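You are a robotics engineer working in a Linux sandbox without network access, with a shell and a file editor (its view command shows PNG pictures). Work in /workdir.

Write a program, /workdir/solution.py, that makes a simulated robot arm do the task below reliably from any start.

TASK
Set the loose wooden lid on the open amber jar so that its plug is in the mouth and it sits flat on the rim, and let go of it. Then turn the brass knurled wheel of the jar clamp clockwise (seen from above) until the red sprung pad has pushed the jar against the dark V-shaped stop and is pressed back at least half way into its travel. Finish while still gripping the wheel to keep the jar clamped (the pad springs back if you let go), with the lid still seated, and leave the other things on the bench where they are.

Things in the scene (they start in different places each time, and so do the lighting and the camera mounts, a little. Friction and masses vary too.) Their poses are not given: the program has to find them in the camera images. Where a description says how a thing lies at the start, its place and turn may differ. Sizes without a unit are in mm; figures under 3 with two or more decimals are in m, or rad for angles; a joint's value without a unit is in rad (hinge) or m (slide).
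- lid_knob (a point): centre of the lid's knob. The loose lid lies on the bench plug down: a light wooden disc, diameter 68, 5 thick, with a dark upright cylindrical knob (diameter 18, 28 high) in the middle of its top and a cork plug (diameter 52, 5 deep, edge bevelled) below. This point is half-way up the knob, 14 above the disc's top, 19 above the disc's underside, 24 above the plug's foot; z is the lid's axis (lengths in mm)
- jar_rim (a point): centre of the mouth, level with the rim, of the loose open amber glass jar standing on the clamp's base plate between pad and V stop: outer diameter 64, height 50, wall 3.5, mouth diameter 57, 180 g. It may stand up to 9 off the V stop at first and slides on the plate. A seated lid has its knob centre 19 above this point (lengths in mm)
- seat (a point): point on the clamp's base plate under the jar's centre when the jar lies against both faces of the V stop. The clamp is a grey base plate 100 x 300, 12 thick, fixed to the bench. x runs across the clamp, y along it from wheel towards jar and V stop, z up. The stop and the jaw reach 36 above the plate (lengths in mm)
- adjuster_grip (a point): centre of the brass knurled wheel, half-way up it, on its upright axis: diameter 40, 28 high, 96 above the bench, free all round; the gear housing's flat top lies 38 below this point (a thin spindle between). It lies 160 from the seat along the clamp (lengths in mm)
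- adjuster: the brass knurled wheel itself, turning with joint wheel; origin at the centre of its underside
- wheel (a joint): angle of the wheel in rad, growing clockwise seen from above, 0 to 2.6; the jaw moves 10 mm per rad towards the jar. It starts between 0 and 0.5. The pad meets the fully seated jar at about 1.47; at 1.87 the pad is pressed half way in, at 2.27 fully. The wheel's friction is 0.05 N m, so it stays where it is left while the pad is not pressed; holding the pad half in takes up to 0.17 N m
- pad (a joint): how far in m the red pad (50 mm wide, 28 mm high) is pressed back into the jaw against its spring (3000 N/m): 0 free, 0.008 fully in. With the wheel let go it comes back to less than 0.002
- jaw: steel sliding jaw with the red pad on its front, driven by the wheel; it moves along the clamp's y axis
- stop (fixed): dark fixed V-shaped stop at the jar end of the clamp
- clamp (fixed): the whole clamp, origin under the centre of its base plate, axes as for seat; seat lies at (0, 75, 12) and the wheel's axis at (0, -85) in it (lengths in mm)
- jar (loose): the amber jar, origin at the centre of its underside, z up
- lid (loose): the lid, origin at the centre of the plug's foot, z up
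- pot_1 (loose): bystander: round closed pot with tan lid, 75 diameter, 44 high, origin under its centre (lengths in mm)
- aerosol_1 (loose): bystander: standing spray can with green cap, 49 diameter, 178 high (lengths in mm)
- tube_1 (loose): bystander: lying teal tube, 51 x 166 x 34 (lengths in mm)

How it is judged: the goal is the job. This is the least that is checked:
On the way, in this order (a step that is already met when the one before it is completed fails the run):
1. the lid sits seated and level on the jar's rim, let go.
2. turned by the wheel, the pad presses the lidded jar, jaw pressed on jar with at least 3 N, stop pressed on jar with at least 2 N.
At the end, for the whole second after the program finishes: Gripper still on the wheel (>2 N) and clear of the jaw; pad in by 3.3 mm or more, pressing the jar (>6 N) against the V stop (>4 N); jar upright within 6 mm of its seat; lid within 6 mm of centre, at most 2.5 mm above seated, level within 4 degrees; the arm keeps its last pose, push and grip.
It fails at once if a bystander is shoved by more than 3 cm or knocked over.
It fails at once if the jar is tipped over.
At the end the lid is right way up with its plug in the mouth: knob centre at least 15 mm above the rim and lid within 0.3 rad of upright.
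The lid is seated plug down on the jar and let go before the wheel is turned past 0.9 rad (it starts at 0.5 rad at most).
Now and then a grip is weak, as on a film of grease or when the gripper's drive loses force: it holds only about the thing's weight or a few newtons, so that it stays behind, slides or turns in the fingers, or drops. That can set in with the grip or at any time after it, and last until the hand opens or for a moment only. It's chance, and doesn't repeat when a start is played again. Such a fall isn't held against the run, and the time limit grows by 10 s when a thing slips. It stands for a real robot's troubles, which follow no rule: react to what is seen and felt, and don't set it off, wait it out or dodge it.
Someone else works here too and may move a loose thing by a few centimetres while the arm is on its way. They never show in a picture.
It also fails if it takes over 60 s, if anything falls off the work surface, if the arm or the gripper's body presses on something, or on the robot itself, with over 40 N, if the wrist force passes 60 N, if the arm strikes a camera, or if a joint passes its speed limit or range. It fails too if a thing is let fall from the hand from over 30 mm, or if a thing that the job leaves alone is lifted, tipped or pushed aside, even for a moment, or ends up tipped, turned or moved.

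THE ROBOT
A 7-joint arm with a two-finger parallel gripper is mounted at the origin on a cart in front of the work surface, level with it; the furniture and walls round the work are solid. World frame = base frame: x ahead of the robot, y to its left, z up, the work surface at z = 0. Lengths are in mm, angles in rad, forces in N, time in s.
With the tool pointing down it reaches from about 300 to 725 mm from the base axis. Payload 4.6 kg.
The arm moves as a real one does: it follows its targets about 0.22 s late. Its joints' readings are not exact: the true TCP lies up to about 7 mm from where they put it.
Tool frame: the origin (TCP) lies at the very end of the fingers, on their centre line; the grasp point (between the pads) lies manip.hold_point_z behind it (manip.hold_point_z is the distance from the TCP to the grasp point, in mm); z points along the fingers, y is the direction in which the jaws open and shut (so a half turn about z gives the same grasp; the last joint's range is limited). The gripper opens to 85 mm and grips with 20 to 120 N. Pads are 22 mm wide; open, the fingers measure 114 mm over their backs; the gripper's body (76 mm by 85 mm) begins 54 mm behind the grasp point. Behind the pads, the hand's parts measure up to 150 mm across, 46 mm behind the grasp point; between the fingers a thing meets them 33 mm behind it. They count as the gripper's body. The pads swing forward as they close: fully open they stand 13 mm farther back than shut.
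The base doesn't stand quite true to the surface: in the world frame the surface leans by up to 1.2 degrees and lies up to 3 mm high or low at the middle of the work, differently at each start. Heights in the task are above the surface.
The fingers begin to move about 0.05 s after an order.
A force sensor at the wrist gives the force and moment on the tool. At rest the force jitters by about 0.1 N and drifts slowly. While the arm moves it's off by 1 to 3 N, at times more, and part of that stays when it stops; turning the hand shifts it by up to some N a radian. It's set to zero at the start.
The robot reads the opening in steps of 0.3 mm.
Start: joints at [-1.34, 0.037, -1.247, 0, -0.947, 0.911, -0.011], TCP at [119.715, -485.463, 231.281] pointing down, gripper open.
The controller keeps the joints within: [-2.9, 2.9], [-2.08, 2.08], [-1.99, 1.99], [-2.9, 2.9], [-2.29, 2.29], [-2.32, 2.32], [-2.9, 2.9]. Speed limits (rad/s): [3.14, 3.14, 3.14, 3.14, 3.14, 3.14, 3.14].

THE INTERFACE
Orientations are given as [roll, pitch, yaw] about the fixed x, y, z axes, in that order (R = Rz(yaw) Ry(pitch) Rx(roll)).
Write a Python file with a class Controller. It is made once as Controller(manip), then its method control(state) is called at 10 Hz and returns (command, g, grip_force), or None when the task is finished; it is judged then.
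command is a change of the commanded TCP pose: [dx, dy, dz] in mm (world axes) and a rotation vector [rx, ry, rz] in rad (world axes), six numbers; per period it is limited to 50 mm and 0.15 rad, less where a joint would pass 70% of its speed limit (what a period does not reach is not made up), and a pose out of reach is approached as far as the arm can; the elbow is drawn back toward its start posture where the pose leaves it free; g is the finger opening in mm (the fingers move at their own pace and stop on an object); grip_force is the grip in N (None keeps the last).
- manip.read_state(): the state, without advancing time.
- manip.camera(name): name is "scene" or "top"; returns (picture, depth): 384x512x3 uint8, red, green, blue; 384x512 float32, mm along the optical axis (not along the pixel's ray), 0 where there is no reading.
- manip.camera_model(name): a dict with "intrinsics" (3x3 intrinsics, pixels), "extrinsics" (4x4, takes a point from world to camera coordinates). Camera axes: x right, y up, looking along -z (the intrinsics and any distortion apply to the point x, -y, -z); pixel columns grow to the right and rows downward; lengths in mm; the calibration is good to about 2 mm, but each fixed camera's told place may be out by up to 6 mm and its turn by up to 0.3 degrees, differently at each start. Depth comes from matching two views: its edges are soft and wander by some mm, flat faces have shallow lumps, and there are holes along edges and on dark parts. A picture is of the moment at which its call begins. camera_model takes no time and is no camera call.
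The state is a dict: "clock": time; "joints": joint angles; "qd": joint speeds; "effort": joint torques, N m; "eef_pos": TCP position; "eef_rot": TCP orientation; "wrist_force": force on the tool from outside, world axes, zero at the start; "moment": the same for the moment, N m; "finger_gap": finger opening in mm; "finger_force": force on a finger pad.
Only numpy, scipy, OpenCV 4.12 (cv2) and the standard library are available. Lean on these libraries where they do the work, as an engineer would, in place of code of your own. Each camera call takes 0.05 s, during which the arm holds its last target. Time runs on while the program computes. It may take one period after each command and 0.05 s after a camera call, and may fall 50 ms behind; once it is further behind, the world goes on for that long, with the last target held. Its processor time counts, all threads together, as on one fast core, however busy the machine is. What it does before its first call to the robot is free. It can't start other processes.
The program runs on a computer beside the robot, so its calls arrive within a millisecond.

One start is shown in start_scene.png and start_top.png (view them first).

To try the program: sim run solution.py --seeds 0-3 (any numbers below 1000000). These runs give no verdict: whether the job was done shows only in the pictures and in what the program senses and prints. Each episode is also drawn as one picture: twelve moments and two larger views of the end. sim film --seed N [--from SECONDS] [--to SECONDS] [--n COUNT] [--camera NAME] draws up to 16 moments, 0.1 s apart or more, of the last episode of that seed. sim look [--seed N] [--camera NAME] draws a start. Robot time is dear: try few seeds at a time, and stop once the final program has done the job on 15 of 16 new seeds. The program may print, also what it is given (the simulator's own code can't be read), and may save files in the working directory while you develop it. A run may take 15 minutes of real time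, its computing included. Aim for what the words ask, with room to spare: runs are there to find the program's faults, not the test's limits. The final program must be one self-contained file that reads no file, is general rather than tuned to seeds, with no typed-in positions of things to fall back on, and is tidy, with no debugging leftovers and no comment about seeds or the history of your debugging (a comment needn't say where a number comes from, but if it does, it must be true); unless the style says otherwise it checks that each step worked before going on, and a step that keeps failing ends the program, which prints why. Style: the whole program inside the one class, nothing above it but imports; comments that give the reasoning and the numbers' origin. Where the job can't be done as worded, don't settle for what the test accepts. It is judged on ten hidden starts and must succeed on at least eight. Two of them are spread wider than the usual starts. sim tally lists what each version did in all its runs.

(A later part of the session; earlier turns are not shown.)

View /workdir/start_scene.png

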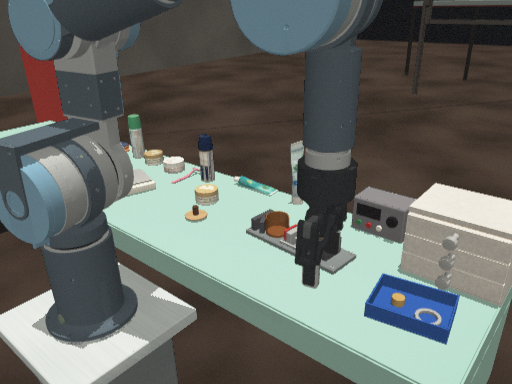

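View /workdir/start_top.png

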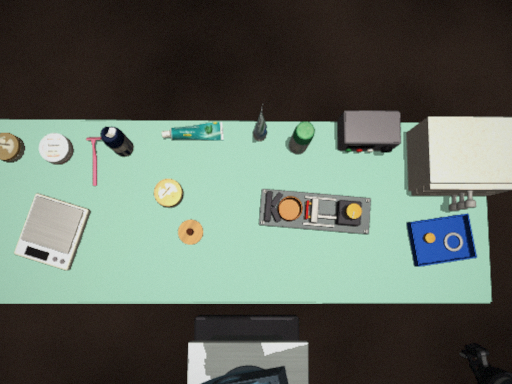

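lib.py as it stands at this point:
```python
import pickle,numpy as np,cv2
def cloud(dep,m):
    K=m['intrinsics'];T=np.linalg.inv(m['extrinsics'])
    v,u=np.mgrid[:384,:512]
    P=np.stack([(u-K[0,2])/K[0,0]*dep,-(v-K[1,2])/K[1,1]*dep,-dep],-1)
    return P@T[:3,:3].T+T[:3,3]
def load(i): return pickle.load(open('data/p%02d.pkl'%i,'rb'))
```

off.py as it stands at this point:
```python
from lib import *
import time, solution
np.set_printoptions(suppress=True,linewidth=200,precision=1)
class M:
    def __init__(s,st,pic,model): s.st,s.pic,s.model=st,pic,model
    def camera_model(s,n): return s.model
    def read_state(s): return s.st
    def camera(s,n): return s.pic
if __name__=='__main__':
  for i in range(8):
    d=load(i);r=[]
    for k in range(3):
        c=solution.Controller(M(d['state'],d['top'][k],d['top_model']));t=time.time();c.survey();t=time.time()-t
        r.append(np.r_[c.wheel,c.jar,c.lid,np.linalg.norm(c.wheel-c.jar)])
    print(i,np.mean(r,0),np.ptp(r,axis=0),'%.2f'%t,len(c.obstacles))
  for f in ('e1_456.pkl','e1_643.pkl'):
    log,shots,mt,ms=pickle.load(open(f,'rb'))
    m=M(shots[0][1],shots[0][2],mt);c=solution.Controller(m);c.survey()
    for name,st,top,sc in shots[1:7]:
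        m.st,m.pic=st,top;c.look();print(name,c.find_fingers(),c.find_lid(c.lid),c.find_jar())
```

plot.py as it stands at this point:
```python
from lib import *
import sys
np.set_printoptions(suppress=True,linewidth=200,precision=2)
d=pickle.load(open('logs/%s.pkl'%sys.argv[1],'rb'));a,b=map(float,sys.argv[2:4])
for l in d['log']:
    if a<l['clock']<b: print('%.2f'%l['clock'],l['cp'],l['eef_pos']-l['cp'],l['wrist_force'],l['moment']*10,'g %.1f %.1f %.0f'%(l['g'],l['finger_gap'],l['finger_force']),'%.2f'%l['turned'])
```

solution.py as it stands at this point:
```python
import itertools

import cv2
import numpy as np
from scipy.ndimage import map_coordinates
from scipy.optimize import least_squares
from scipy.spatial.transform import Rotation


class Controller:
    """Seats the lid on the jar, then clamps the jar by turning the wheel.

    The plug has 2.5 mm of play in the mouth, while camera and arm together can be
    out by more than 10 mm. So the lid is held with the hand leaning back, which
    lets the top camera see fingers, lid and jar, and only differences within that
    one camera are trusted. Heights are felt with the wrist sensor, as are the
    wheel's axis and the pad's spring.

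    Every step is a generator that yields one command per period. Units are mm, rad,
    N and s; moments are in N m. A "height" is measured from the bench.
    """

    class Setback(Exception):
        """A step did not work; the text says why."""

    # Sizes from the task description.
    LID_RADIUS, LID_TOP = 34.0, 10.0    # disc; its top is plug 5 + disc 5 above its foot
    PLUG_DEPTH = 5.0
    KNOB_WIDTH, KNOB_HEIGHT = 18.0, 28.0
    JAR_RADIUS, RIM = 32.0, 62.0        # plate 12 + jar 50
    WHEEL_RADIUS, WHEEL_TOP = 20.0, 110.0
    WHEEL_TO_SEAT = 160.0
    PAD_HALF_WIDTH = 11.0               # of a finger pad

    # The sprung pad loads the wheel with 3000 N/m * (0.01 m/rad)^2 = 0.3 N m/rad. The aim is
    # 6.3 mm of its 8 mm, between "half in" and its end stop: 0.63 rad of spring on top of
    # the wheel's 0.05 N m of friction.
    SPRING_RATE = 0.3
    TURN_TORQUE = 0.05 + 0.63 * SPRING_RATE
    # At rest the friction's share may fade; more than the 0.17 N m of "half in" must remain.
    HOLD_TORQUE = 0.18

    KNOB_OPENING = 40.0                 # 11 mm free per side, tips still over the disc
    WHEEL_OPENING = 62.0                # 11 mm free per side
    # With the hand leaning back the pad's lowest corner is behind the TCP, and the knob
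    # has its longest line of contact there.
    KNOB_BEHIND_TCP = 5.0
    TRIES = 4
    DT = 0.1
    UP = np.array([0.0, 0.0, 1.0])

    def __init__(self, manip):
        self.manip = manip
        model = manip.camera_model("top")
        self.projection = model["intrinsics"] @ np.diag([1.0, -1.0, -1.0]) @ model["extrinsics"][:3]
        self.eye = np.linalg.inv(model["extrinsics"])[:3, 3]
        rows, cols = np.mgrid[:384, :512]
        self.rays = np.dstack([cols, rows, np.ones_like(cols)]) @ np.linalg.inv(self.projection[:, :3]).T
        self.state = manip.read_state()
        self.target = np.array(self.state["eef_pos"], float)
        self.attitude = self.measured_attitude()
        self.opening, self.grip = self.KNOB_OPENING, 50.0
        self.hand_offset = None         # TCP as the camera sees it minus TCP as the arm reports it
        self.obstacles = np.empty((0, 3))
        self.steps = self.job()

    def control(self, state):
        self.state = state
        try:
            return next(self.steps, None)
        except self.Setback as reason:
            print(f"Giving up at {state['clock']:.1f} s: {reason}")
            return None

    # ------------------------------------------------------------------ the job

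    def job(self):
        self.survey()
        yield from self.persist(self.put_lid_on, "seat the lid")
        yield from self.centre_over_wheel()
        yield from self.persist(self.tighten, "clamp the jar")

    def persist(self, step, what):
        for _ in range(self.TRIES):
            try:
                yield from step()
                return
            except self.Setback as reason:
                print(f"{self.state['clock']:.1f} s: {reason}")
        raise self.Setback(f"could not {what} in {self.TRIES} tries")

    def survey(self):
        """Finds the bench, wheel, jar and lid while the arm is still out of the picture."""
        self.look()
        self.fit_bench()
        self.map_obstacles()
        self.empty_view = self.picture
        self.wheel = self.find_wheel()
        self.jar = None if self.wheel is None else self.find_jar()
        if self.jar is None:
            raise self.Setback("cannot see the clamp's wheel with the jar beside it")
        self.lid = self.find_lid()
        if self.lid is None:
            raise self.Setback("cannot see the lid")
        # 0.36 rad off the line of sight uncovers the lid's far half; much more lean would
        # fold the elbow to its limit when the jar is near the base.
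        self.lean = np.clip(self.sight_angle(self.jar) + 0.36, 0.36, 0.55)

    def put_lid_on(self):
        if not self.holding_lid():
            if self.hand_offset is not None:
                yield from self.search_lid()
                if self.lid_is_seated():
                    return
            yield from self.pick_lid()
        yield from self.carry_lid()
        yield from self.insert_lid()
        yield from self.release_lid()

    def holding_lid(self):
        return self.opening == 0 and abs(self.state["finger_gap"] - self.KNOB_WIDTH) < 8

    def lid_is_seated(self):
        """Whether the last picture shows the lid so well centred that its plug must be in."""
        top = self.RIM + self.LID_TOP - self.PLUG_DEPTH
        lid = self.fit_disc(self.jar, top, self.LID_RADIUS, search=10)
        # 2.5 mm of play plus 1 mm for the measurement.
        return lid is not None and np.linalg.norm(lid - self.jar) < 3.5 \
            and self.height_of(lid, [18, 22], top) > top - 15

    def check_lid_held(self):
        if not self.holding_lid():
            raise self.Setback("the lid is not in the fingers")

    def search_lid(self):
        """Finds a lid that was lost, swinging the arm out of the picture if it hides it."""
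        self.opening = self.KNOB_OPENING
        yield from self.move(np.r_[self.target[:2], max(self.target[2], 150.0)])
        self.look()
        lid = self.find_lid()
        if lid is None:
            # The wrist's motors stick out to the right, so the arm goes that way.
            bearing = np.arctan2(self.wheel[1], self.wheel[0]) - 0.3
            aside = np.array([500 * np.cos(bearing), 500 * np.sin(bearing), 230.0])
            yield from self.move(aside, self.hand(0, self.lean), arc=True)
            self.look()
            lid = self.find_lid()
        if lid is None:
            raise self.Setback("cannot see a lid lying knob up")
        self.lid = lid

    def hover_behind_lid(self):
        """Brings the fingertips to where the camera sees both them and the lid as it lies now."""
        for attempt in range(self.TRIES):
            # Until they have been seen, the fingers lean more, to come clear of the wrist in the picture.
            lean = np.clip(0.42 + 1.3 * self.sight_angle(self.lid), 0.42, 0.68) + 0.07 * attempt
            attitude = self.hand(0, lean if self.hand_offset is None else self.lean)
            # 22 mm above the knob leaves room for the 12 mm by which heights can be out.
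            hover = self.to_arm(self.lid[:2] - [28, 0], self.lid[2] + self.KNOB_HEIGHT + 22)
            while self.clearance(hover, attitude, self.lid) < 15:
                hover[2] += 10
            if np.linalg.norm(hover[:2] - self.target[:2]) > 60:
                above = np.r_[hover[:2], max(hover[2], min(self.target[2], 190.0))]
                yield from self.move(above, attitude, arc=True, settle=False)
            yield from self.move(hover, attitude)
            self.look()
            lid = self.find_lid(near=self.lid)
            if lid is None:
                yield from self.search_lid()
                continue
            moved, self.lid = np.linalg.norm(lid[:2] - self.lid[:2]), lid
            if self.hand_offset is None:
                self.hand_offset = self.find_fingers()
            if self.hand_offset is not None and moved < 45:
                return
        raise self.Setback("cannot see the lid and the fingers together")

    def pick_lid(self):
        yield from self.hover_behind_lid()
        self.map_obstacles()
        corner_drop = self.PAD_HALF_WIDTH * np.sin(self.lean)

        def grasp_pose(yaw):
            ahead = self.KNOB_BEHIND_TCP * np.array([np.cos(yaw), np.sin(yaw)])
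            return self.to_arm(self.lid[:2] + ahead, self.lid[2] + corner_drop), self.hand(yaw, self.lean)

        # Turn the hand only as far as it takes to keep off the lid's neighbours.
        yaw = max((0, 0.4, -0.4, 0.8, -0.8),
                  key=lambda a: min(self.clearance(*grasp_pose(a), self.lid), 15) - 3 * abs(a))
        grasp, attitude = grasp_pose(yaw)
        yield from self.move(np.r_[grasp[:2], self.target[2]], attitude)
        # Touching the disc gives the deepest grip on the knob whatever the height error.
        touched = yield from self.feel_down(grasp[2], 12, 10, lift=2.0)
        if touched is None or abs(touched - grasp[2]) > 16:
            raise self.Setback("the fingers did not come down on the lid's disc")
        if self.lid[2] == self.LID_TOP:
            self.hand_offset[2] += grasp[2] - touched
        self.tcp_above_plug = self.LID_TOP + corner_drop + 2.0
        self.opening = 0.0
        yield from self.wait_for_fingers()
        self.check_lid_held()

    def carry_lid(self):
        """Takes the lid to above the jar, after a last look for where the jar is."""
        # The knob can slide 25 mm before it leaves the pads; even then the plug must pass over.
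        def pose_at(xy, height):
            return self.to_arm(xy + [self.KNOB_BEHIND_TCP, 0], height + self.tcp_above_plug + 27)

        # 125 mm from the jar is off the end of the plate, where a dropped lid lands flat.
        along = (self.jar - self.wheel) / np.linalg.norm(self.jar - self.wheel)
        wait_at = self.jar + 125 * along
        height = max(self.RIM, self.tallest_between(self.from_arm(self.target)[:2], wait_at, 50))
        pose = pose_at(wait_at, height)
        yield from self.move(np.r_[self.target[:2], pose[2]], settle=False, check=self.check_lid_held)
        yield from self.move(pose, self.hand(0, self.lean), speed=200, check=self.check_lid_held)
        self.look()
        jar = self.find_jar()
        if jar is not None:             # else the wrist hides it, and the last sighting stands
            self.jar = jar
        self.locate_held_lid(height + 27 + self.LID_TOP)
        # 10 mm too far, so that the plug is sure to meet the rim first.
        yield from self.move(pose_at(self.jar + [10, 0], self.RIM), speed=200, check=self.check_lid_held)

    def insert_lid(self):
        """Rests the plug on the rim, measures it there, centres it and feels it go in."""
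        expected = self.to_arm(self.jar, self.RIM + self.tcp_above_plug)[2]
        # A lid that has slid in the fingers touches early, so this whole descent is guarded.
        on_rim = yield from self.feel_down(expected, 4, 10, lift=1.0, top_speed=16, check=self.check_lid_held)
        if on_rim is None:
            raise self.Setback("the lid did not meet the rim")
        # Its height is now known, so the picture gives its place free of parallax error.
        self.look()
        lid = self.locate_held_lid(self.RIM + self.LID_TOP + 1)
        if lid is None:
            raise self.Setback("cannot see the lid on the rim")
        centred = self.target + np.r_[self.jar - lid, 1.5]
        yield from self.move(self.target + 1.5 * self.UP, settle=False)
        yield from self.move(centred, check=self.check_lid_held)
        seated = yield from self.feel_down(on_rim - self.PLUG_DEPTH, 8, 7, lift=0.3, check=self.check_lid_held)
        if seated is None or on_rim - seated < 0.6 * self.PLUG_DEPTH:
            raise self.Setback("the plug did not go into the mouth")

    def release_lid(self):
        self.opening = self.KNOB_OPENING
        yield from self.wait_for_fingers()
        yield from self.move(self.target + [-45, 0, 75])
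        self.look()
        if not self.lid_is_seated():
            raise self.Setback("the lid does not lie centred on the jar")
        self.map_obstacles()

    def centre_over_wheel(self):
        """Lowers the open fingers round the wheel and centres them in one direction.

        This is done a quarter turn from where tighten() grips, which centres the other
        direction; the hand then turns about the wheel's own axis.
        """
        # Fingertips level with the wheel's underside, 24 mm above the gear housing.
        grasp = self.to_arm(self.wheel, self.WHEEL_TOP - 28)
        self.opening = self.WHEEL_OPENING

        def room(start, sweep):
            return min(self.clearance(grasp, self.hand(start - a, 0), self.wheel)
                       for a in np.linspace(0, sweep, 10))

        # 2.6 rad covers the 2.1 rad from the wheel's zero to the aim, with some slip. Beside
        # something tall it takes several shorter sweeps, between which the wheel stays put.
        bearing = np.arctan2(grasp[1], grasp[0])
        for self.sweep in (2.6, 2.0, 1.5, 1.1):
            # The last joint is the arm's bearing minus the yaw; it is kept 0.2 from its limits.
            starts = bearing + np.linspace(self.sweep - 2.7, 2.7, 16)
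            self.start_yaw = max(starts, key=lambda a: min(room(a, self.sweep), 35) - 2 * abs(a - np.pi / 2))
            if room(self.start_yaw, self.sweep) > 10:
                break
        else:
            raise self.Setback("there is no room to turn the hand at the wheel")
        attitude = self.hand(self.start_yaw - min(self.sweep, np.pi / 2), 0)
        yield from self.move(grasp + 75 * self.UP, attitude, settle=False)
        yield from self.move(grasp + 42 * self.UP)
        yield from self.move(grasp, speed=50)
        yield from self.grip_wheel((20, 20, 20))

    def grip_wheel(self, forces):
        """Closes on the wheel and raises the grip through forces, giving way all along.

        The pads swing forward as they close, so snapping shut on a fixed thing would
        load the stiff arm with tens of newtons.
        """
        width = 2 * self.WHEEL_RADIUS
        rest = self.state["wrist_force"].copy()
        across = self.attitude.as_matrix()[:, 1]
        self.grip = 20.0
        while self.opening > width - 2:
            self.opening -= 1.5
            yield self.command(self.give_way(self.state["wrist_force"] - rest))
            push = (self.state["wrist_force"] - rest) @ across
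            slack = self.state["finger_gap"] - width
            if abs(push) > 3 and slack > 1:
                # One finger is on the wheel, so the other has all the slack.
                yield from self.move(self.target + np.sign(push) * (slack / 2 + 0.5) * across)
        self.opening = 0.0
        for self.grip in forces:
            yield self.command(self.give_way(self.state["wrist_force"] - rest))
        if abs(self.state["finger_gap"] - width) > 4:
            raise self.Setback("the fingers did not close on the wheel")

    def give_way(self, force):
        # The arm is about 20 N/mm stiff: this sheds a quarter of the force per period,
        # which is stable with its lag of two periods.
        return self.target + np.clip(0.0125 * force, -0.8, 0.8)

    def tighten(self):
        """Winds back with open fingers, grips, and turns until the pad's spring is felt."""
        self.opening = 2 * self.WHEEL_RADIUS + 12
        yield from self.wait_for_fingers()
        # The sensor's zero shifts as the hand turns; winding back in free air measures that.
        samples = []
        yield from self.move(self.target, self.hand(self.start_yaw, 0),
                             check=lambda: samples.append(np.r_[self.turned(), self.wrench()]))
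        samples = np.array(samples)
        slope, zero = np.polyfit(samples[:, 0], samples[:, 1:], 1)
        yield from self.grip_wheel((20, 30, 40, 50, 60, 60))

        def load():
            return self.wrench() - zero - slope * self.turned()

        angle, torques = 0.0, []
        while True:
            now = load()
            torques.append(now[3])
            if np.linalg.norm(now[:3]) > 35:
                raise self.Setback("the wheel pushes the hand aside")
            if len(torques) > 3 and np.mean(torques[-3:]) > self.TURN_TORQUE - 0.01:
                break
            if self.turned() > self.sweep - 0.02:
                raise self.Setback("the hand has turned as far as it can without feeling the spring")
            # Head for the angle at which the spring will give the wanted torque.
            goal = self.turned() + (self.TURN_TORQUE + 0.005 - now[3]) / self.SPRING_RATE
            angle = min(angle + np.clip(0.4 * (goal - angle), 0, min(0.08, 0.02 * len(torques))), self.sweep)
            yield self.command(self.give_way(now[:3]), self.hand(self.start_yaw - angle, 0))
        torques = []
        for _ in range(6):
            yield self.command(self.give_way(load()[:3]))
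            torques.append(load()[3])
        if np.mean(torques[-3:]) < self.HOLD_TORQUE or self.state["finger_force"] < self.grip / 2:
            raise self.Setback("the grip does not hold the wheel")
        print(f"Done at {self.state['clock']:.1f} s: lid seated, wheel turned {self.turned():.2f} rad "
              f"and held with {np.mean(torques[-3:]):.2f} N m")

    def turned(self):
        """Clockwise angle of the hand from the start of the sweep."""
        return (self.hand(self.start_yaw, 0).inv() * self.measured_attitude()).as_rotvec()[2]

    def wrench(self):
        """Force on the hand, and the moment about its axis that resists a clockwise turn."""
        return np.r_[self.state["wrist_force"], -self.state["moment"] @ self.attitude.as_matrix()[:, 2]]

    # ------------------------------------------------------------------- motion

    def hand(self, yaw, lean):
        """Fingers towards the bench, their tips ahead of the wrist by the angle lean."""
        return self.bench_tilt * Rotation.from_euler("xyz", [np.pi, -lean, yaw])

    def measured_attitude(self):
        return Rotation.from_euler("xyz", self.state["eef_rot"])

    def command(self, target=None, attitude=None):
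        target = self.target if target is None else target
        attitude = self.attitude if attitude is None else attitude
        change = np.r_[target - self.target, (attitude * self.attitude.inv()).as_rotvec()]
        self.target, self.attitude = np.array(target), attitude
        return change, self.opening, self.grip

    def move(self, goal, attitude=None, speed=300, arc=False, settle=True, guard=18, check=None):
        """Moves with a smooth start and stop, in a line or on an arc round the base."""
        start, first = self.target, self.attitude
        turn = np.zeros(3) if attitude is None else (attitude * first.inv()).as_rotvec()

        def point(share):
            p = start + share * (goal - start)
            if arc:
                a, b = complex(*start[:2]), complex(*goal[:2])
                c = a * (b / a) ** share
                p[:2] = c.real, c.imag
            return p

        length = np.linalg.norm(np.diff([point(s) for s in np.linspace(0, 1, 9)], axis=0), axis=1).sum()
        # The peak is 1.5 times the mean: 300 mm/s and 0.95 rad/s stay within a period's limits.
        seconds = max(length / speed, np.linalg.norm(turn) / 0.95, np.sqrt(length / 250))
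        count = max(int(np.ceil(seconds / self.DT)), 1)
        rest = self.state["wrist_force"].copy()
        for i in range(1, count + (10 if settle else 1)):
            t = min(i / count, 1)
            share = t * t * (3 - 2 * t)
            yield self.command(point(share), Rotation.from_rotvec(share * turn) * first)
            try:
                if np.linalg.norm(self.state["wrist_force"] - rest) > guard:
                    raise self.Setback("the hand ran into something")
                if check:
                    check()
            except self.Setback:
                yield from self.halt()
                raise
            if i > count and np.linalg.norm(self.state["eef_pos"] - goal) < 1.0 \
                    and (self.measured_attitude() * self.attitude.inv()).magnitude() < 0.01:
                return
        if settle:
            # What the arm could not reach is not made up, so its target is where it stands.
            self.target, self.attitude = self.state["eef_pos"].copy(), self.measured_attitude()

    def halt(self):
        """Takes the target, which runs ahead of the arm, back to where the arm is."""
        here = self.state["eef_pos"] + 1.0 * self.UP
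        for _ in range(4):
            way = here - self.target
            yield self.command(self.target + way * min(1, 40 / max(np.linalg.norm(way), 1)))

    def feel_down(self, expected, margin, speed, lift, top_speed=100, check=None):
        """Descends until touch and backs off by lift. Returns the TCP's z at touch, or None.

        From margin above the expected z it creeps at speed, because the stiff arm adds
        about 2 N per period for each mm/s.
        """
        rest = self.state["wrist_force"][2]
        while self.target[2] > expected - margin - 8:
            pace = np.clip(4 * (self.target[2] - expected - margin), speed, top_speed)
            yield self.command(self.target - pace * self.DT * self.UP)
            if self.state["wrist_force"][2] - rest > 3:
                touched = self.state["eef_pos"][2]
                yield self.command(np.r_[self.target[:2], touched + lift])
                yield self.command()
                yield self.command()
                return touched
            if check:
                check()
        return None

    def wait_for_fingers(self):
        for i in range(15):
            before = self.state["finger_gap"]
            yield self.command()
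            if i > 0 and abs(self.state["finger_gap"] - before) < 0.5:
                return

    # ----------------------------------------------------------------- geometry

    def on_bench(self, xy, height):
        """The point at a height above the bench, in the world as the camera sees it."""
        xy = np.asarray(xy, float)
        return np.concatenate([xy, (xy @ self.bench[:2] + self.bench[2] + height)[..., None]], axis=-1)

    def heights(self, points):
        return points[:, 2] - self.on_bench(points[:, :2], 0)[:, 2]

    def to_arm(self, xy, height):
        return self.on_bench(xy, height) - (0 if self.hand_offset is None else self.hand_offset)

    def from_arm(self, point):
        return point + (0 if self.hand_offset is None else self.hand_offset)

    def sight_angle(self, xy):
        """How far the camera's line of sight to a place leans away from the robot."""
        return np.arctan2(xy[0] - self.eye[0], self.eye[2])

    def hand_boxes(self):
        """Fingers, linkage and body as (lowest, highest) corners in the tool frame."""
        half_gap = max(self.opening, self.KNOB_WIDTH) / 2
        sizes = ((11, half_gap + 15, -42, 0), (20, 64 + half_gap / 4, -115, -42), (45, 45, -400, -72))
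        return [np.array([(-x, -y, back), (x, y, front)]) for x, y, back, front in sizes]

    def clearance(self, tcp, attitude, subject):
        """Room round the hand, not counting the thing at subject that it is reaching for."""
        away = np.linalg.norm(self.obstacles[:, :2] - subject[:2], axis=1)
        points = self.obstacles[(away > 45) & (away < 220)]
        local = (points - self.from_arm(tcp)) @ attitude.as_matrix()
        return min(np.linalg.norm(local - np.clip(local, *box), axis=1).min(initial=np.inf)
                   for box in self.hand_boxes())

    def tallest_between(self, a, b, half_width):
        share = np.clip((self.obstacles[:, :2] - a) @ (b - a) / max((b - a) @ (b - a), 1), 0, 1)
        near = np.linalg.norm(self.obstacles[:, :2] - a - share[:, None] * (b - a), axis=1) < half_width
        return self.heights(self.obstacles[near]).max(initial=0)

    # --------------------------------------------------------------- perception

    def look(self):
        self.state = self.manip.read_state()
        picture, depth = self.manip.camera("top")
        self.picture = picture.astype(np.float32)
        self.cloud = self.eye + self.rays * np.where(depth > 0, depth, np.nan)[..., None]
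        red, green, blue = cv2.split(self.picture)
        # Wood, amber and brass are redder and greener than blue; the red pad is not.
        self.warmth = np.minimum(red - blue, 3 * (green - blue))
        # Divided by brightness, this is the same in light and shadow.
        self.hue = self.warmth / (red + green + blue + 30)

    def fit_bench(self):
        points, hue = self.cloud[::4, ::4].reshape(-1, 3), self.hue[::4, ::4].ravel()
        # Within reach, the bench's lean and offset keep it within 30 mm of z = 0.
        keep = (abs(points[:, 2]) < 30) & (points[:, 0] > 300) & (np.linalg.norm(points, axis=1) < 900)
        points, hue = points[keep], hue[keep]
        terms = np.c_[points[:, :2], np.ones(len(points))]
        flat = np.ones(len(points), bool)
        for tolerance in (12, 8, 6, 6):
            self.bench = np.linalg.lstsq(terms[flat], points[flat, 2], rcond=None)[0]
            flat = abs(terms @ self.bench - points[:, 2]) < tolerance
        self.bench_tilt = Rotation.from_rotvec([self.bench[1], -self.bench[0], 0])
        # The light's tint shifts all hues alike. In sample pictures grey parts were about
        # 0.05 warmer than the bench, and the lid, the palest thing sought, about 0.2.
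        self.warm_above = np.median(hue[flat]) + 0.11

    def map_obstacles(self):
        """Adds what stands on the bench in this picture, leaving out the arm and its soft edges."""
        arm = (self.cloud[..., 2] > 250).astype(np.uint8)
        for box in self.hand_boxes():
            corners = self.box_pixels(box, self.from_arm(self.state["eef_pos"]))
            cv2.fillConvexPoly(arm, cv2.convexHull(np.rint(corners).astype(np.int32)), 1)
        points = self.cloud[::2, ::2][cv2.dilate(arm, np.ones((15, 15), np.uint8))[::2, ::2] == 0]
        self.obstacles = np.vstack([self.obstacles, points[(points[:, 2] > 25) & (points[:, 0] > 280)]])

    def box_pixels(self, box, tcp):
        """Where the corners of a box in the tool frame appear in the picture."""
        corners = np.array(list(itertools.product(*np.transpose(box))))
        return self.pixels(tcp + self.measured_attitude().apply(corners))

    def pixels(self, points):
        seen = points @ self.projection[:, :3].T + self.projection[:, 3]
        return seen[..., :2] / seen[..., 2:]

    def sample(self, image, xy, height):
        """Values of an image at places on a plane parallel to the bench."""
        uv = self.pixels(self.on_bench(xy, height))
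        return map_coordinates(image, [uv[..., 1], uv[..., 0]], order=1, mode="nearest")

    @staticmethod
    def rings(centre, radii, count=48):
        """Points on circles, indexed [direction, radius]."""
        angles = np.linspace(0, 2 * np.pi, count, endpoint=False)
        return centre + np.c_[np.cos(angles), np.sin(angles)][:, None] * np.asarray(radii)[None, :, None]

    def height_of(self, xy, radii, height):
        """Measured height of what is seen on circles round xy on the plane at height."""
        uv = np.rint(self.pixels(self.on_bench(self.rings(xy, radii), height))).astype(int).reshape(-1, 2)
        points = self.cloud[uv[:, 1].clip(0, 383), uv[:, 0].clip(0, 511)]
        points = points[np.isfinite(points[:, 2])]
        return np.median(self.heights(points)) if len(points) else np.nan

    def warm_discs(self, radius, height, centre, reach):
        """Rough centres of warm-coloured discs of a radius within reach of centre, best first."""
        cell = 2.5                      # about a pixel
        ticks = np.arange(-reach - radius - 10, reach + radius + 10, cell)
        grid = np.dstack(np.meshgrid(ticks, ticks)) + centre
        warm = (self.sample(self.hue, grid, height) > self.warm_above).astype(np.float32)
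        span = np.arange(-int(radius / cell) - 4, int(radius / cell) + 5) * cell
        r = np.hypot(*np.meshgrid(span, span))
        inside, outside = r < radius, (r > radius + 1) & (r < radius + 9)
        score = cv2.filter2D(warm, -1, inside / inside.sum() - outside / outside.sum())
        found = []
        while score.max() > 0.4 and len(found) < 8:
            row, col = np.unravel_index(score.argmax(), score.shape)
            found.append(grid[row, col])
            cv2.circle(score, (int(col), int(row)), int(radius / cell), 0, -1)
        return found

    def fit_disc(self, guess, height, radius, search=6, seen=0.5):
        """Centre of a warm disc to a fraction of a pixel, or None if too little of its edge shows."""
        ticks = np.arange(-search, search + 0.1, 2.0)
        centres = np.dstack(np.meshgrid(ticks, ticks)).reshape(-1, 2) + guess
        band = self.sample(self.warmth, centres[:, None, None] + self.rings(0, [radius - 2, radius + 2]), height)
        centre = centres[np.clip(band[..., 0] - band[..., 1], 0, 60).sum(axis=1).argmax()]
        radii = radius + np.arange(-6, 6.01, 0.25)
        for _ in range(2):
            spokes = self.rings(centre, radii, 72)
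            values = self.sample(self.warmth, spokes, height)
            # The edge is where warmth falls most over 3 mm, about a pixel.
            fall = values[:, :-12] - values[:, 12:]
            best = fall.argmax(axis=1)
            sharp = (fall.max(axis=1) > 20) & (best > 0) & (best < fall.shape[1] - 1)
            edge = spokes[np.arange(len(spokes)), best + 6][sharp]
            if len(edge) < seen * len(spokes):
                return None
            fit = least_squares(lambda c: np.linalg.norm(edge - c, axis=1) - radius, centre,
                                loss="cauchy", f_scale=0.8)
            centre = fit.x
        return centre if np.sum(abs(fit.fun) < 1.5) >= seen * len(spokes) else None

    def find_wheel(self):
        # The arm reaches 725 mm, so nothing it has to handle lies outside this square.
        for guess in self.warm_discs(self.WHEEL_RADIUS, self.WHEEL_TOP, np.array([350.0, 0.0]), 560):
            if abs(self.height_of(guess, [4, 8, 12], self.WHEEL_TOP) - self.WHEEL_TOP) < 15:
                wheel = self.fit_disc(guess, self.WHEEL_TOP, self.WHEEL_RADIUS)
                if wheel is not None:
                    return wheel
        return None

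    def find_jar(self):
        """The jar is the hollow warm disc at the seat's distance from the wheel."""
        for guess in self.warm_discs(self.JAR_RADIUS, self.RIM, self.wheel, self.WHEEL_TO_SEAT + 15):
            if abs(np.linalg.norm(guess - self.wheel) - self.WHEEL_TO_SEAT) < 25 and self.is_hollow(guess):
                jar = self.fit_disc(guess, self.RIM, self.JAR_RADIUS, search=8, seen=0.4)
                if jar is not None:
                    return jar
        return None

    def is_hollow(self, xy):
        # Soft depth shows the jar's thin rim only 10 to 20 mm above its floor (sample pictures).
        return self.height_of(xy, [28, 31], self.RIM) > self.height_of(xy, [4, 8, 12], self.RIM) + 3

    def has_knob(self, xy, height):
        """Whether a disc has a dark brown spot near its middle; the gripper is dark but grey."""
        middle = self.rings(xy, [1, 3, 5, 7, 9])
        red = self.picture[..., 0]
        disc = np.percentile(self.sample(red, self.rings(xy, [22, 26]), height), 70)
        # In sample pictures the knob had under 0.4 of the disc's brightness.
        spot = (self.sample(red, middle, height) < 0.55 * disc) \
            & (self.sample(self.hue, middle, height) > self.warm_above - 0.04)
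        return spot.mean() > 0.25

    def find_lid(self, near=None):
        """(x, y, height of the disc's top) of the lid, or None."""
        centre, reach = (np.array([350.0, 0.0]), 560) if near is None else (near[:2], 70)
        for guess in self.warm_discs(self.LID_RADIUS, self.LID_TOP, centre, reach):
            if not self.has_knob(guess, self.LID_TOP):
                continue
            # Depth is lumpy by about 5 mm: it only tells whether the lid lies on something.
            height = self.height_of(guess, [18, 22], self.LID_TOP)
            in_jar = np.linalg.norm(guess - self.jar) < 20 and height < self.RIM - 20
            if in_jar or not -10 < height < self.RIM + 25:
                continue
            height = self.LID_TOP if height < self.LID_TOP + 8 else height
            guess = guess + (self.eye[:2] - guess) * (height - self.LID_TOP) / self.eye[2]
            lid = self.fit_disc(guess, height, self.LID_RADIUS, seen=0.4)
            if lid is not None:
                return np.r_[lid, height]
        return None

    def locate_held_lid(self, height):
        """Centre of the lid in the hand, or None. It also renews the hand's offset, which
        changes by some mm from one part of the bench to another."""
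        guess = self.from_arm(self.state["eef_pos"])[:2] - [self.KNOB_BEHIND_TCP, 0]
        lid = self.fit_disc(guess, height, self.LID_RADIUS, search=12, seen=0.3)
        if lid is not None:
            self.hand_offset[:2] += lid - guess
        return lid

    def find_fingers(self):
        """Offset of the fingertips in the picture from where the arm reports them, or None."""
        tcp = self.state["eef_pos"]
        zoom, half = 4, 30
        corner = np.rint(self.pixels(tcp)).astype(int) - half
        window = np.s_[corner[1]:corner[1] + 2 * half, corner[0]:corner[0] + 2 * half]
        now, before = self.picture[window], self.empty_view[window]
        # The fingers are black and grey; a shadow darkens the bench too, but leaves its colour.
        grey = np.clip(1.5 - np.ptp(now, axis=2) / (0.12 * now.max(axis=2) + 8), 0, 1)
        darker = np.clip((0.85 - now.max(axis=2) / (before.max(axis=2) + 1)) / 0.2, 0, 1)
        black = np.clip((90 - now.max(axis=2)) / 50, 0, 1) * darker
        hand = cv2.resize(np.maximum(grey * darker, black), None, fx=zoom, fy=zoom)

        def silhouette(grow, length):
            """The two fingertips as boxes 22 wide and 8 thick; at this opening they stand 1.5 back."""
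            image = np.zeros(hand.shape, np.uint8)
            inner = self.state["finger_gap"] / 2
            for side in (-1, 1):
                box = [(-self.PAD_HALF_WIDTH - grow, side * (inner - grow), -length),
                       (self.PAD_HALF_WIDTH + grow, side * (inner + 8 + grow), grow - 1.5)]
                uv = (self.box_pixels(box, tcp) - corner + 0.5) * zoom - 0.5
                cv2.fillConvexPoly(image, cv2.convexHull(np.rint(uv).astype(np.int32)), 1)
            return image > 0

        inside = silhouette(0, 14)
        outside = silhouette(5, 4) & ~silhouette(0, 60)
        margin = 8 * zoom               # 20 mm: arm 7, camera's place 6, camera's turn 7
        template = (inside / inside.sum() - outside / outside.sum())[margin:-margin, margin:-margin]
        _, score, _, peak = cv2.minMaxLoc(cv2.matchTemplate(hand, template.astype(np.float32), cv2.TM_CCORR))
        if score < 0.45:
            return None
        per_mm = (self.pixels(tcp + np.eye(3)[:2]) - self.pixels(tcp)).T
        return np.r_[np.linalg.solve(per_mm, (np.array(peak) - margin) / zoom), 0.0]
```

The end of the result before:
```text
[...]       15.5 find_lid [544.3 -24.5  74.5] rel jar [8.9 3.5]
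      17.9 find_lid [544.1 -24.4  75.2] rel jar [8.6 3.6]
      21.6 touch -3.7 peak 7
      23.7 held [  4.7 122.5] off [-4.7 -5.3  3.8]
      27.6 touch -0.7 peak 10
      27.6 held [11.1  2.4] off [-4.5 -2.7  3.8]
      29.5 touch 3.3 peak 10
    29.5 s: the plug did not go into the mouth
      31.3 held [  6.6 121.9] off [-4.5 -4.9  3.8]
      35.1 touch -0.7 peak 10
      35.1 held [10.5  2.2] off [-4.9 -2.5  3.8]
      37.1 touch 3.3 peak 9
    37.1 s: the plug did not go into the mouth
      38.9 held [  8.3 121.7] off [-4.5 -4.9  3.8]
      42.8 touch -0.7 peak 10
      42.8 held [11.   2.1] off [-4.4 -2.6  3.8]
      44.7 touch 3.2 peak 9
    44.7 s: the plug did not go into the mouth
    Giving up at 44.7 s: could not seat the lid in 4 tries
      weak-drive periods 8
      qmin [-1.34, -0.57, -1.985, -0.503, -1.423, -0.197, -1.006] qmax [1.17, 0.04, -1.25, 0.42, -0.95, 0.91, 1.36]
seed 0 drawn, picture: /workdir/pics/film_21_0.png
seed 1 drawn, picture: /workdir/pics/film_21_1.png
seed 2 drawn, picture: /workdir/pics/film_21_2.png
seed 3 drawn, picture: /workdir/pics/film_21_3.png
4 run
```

```bash
cd /workdir; cat > crop.py <<'E'
from lib import *
import sys
t=[]
for tag in sys.argv[1:]:
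  d=pickle.load(open('logs/%s.pkl'%tag,'rb'));mt=d['model']
  q=mt['extrinsics']@np.r_[d['jar']+[0,40],50,1];K=mt['intrinsics'];u=int(K[0,2]+K[0,0]*q[0]/-q[2]);v=int(K[1,2]-K[0,0]*q[1]/-q[2])
  for st,im,_ in d['shots'][3:-1][:5]:
    c=cv2.resize(im[v-45:v+45,u-50:u+50,::-1],None,fx=3,fy=3,interpolation=cv2.INTER_CUBIC)
    cv2.putText(c,'%s %.1f'%(tag,st['clock']),(3,15),0,.5,(0,0,255));t.append(c)
  while len(t)%5:t.append(t[0]*0)
cv2.imwrite('a.png',np.vstack([np.hstack(t[i:i+5]) for i in range(0,len(t),5)]))
E
python3 crop.py 502_262 498_133 528_180; sim film --seed 2 --from 10.2 --to 11.8 --n 16
```

View /workdir/a.png

View /workdir/pics/film_21_2.png

```text
picture: /workdir/pics/part_0_2.png
```

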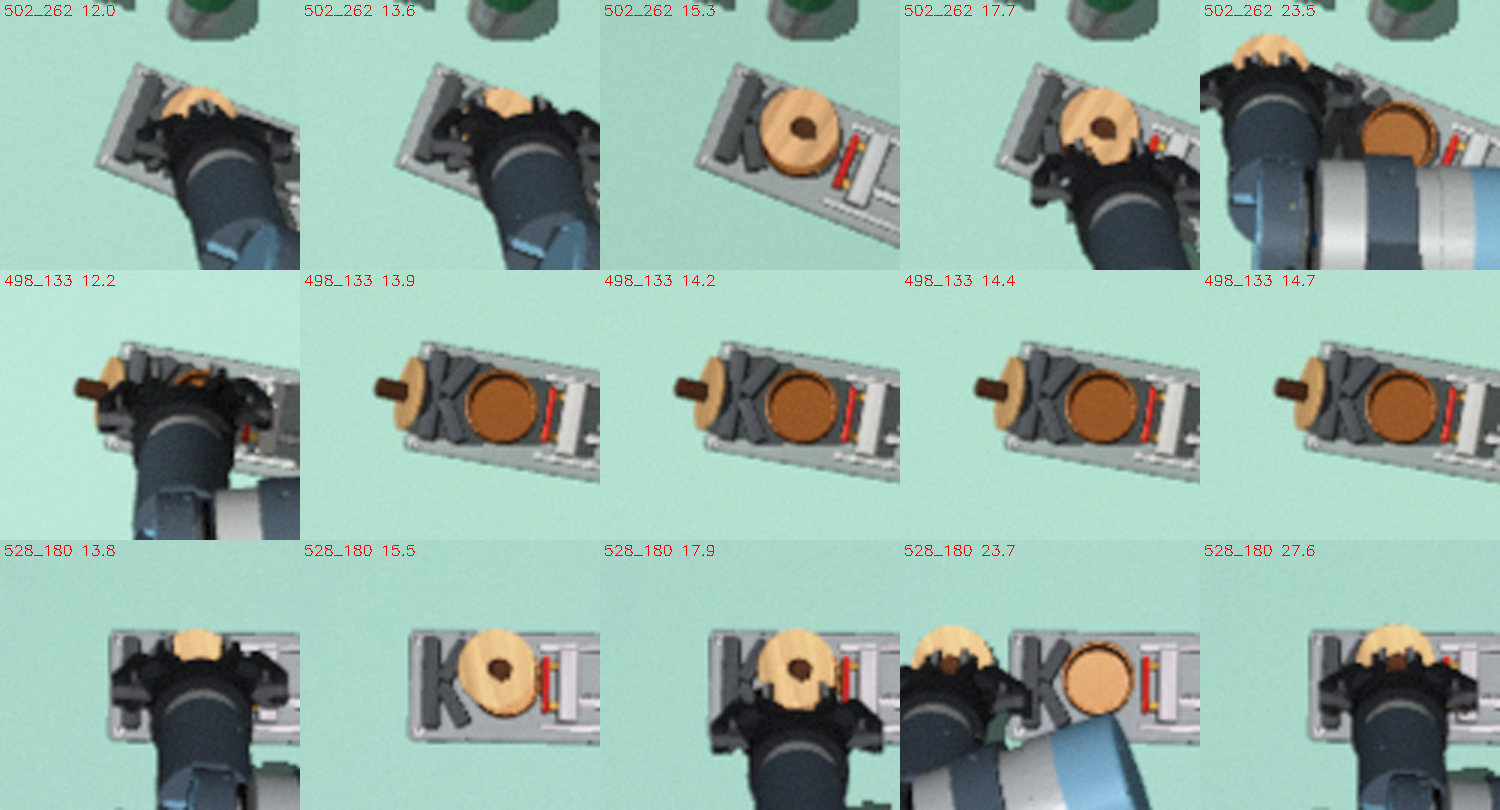

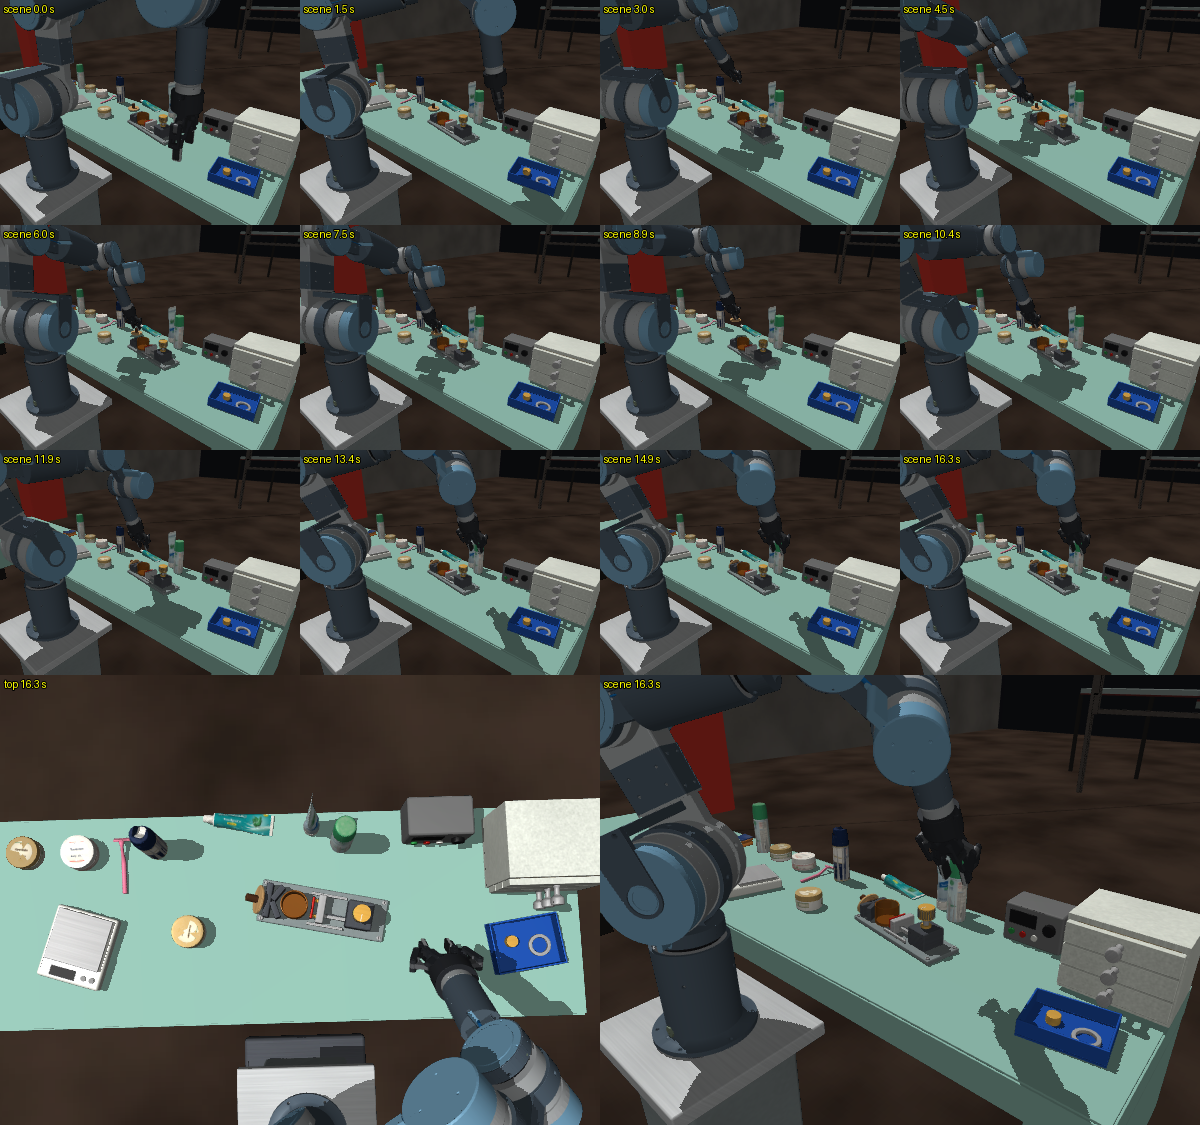

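```bash
cd /workdir; cat > tilt.py <<'E'
from off import *
import glob
from scipy.optimize import least_squares
def knob(c,lid,top):
    centre=lid.copy();radii=9+np.arange(-5,7.01,.25);red=c.picture[...,0];h=top+28
    away=(lid-c.eye[:2])/c.eye[2]*28
    for _ in range(3):
        sp=c.rings(centre,radii,48);v=c.sample(red,sp,h)
        disc=np.percentile(c.sample(red,c.rings(lid,[22,26]),top),70)
        v=np.minimum(v,0.6*disc)
        rise=v[:,12:]-v[:,:-12];edge=sp[np.arange(48),rise.argmax(1)+6]
        n=c.rings(0,[1],48)[:,0];edge=edge[(n@away>-0.7)&(rise.max(1)>10)]
        centre=least_squares(lambda q:np.linalg.norm(edge-q,axis=1)-9,centre,loss='cauchy',f_scale=.8).x
    return centre-lid
def knob2(c,lid,top):
    t=np.arange(-18,18.1,1.);g=np.dstack(np.meshgrid(t,t));red=c.picture[...,0]
    v=c.sample(red,g+lid,top+14);disc=np.percentile(c.sample(red,c.rings(lid,[22,26]),top),70)
    w=np.clip(0.52*disc-v,0,0.1*disc)*(np.hypot(g[...,0],g[...,1])<18)
    return (g*w[...,None]).sum((0,1))/w.sum()
for f in sorted(glob.glob('logs/*.pkl')):
    d=pickle.load(open(f,'rb'));st,im,z=d['shots'][0]
    m=M(st,(im,np.ones((384,512),np.float32)),d['model']);c=solution.Controller(m);c.bench=d['bench']
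    for st,im,z in d['shots'][1:-2]:
        if st['finger_gap']<30: continue
        m.pic=(im,m.pic[1]);c.look();l=c.fit_disc(d['jar'],67,34,search=12)
        if l is not None and c.sample(c.picture[...,0],c.rings(l,[3]),90).mean()<0.6*c.sample(c.picture[...,0],c.rings(l,[24]),67).mean(): print(f,'%.1f'%st['clock'],l-d['jar'],knob(c,l,67),knob2(c,l,67))
for i in range(8):
    d=load(i);c=solution.Controller(M(d['state'],d['top'][1],d['top_model']));c.survey();print(i,knob(c,c.lid[:2],10),knob2(c,c.lid[:2],10))
E
python3 tilt.py
```

```text
logs/429_118.pkl 17.6 [-0.5 -0.2] [ 0.1 -1.9] [0.4 0.6]
logs/443_154.pkl 17.5 [-0.7 -0. ] [-1.6 -2.7] [-1.3 -0.5]
logs/499_259.pkl 18.2 [ 0.2 -0.2] [-1.1  1.5] [-3.8  0.4]
logs/502_262.pkl 15.3 [7.5 0.6] [-5.5 -0.9] [-2.7 -2.2]
logs/502_262.pkl 17.7 [7.9 0.6] [-5.8 -0.7] [-3.1 -2.2]
logs/509_152.pkl 30.6 [-0.1 -0.2] [-2.8  0.5] [-1.   1.2]
logs/528_180.pkl 15.5 [5.  1.5] [-5.1 -1.8] [-2.7 -2.4]
logs/528_180.pkl 17.9 [4.8 1.4] [-4.9 -1.6] [-2.5 -2.4]
logs/613_155.pkl 16.7 [ 0.5 -1.8] [-3.8 -0.5] [-1.1 -0.8]
0 [-0.8 -3. ] [-0.3  0.1]
1 [-2.7 -2.8] [-0.9 -2.8]
2 [-2.  -2.7] [ 0.  -2.2]
3 [ 0.3 -3.5] [ 0.7 -0.6]
4 [-1.9 -3.7] [-0.4 -1. ]
5 [-0.2 -3.7] [-1.8 -4. ]
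6 [-1.5 -2.8] [-0.8 -1.9]
7 [-2.  -3.1] [-0.4 -0.8]
```

```bash
cd /workdir; python3 - <<'E'
s=open('solution.py').read()
def rep(a,b):
    global s
    assert s.count(a)==1,(s.count(a),a)
    s=s.replace(a,b)
def between(a,b,new):
    global s
    i=s.index(a);j=s.index(b,i);s=s[:i]+new+s[j:]
rep('''                if self.lid_is_seated():
                    return
''','')
between('    def lid_is_seated','    def check_lid_held','')
rep('''        if not self.lid_is_seated():
            raise''','''        lid = self.fit_disc(self.jar, self.RIM + self.LID_TOP - self.PLUG_DEPTH, self.LID_RADIUS, search=10)
        # 2.5 mm of play, and as much again for the jar sliding as the plug's bevel went in.
        if lid is None or np.linalg.norm(lid - self.jar) > 5 or self.is_hollow(lid):
            raise''')
between('        if seated is None or on_rim','    def release_lid','''        if seated is None:
            raise self.Setback("the lid did not meet the jar")
        if on_rim - seated < 0.6 * self.PLUG_DEPTH:
            # Most likely it hangs askew in the fingers. Resting on the jar, it can settle flat.
            yield from self.set_fingers(self.KNOB_WIDTH + 10)
            yield from self.move(self.target - (on_rim - seated - self.PLUG_DEPTH) * 0 * self.UP, settle=False)
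            yield from self.set_fingers(0.0)
            raise self.Setback("the plug was not felt to go into the mouth")

''')
rep('''            yield from self.move(self.target - (on_rim - seated - self.PLUG_DEPTH) * 0 * self.UP, settle=False)
''','')
rep('''        self.opening = self.KNOB_OPENING
        yield from self.wait_for_fingers()
        yield from self.move(self.target + [-45, 0, 75])
        self.look()
''','''        yield from self.withdraw()
''')
rep('''        self.opening = self.KNOB_OPENING
        yield from self.move(np.r_[self.target[:2], max(self.target[2], 150.0)])
        self.look()
''','''        yield from self.withdraw()
''')
rep('''    def search_lid(self):''','''    def withdraw(self):
        """Opens, backs off upwards, higher than the clamp, and looks at what was under the hand."""
        yield from self.set_fingers(self.KNOB_OPENING)
        yield from self.move(np.r_[self.target[:2] - [45, 0], max(self.target[2], 150.0)])
        self.look()

    def search_lid(self):''')
rep('''        self.opening = 0.0
        yield from self.wait_for_fingers()
''','''        yield from self.set_fingers(0.0)
''')
rep('''        self.opening = 2 * self.WHEEL_RADIUS + 12
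        yield from self.wait_for_fingers()
''','''        yield from self.set_fingers(2 * self.WHEEL_RADIUS + 12)
''')
rep('''    def wait_for_fingers(self):
''','''    def set_fingers(self, opening):
        """Orders an opening and waits until the fingers have stopped."""
        self.opening = opening
''')
open('solution.py','w').write(s)
E
(cat solution.py dbg.py; echo; echo "DROP={509:128,498:70,528:55,503:16}; SLIP=0.5"; cat inject.py) > dev.py; sim run dev.py --seeds 0,2,3
```

```text
seed 0: ran (65.24 s, 0.09 s of it while the program computed)
  peaks (forces smoothed over 0.04 s; joint_speed as a share of its limit): {'wrist_N': 20.15, 'joint_speed': 0.44}
  printed:
      0.0 survey 502_262 [ 561.1 -115.3] [609.5 166.6  10. ] lean 0.47
      4.3 fingers [-3.3 -2.6  0. ] [609.6 166.4  10. ]
      7.7 touch 1.2 peak 6
    9.0 s: the lid is not in the fingers
      10.6 find_lid [609.4 167.6  10. ] rel jar [ 48.3 282.9]
      11.8 find_lid [609.5 167.5  10. ] rel jar [ 48.4 282.8]
      15.2 touch -0.3 peak 11
      17.5 held [ 44.6 120.9] off [-3.7  0.9 -0.9]
      18.6 INJECT drop [15.9  1.7]
      19.4 touch 25.0 peak 15
      19.4 held [7.9 3.9] off [-6.8  5.1 -0.9]
    20.1 s: the lid is not in the fingers
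      21.5 find_lid [ 569.5 -111.7   70.7] rel jar [7.6 3.9]
      22.4 find_lid [ 569.4 -111.4   72.5] rel jar [7.5 4.2]
      26.0 touch -2.6 peak 7
      28.1 held [ 45.9 110.1] off [-6.9  1.3 -0.9]
      31.9 touch -1.9 peak 11
      31.9 held [10.9  1.3] off [-6.9  3.1 -0.9]
      33.7 touch 4.7 peak 8
    34.3 s: the plug was not felt to go into the mouth
      36.1 held [ 45.  113.9] off [-7.8  1.2 -0.9]
      39.2 touch 5.1 peak 10
      39.2 held [11.8  1.5] off [-6.9  3.1 -0.9]
      41.6 touch 0.3 peak 5
      43.0 released [-0.5  0.3]
      47.8 wheel grip [-0.   0.4  0.9] gap 39.5 yaw0 1.66 peak 20
      47.8 sweep 2.6 room [57.8 52.6 50.9 51.3 51.8 57.1]
      52.2 wheel grip [-6.  -0.5  0.3] gap 38.7 yaw0 1.66 peak 13
      53.2 INJECT slip
    55.9 s: the hand has turned as far as it can without feeling the spring
      60.9 wheel grip [-0.7 -0.1  0.8] gap 38.7 yaw0 1.66 peak 18
    Done at 63.8 s: lid seated, wheel turned 1.10 rad and held with 0.23 N m
      weak-drive periods 43
      qmin [-1.34, -0.395, -1.972, -0.363, -0.947, -0.027, -2.163] qmax [0.49, 0.31, -1.19, 0.2, -0.64, 0.91, 0.67]
seed 2: ran (49.4 s)
  peaks (forces smoothed over 0.04 s; joint_speed as a share of its limit): {'wrist_N': 16.24, 'joint_speed': 0.44}; upsets: ['lid was moved 19 mm at 3.0 s']
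  printed:
      0.0 survey 498_133 [528.9  20.9] [644.3 200.5  10. ] lean 0.46
      4.5 fingers [-0.7 -2.   0. ] [661.  191.4  10. ]
      7.6 touch 4.3 peak 10
      9.8 held [ 24.8 126.1] off [-0.3  1.1 -4.3]
      10.4 INJECT drop [22.8 63.9]
    11.3 s: the lid is not in the fingers
      12.8 find_lid [545.2  58.6  69.3] rel jar [16.  38.1]
      13.7 find_lid [544.7  58.   72.6] rel jar [15.5 37.5]
      17.1 touch -0.9 peak 8
      19.1 held [ 32. 128.] off [ 5.3  1.1 -4.3]
      22.9 touch 0.2 peak 12
      22.9 held [10.8  1.3] off [ 5.7  2.4 -4.3]
      25.4 touch -0.1 peak 13
      26.8 released [-0.9 -0. ]
      31.5 wheel grip [-0.   0.   0.1] gap 39.5 yaw0 1.50 peak 4
      31.5 sweep 2.6 room [75.1 73.2 65.1 63.9 63.8 65.5]
      35.9 wheel grip [ 4.5 -0.2  0.3] gap 38.7 yaw0 1.50 peak 7
      36.9 INJECT slip
    39.6 s: the hand has turned as far as it can without feeling the spring
      44.6 wheel grip [-0.7  0.1  0.6] gap 38.7 yaw0 1.50 peak 15
    Done at 48.0 s: lid seated, wheel turned 1.56 rad and held with 0.25 N m
      weak-drive periods 35
      qmin [-1.34, -0.526, -1.962, -0.477, -1.271, -0.079, -1.794] qmax [0.54, 0.24, -1.25, 0.1, -0.59, 0.91, 0.82]
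seed 3: ran (58.45 s, 0.05 s of it while the program computed)
  peaks (forces smoothed over 0.04 s; joint_speed as a share of its limit): {'wrist_N': 14.3, 'joint_speed': 0.44}; upsets: ['lid was moved 25 mm at 2.4 s']
  printed:
      0.0 survey 528_180 [535.4 -28. ] [366.3 271.9  10. ] lean 0.47
      4.5 fingers [ -4.6 -10.4   0. ] [353.8 293.3  10. ]
      8.3 touch -3.8 peak 12
      11.2 held [  2.9 129.7] off [-6.8 -6.   3.8]
      11.9 INJECT drop [12.7 44.8]
    12.8 s: the lid is not in the fingers
      14.2 find_lid [544.5 -24.4  73.3] rel jar [9.1 3.6]
      15.1 find_lid [544.1 -24.6  73.9] rel jar [8.7 3.5]
      18.8 touch -2.6 peak 8
      20.9 held [  5.2 122.3] off [-4.  -5.3  3.8]
      24.7 touch -0.9 peak 8
      24.7 held [10.6  2.2] off [-4.3 -2.9  3.8]
      26.6 touch 3.0 peak 6
    27.2 s: the plug was not felt to go into the mouth
      29.1 held [  6.8 121.3] off [-4.4 -5.8  3.8]
      32.6 touch 2.6 peak 12
      32.6 held [11.5  2.3] off [-3.8 -3.4  3.8]
      35.0 touch -0.1 peak 12
      36.5 released [-0.1 -0.2]
      41.5 wheel grip [-0.  -1.2  0.3] gap 39.5 yaw0 1.63 peak 6
      41.5 sweep 2.6 room [52.2 53.7 53.9 54.5 51.9 52.8]
      45.4 wheel grip [0.5 0.1 0.2] gap 38.7 yaw0 1.63 peak 6
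      46.4 INJECT slip
    49.0 s: the hand has turned as far as it can without feeling the spring
      54.0 wheel grip [-0.7  0.1  0.6] gap 38.7 yaw0 1.63 peak 13
    Done at 57.0 s: lid seated, wheel turned 1.33 rad and held with 0.24 N m
      weak-drive periods 36
      qmin [-1.34, -0.57, -1.985, -0.503, -1.423, -0.197, -1.973] qmax [1.17, 0.27, -1.16, 0.07, -0.8, 0.91, 1.36]
seed 0 drawn, picture: /workdir/pics/film_24_0.png
seed 2 drawn, picture: /workdir/pics/film_24_2.png
seed 3 drawn, picture: /workdir/pics/film_24_3.png
3 run
```

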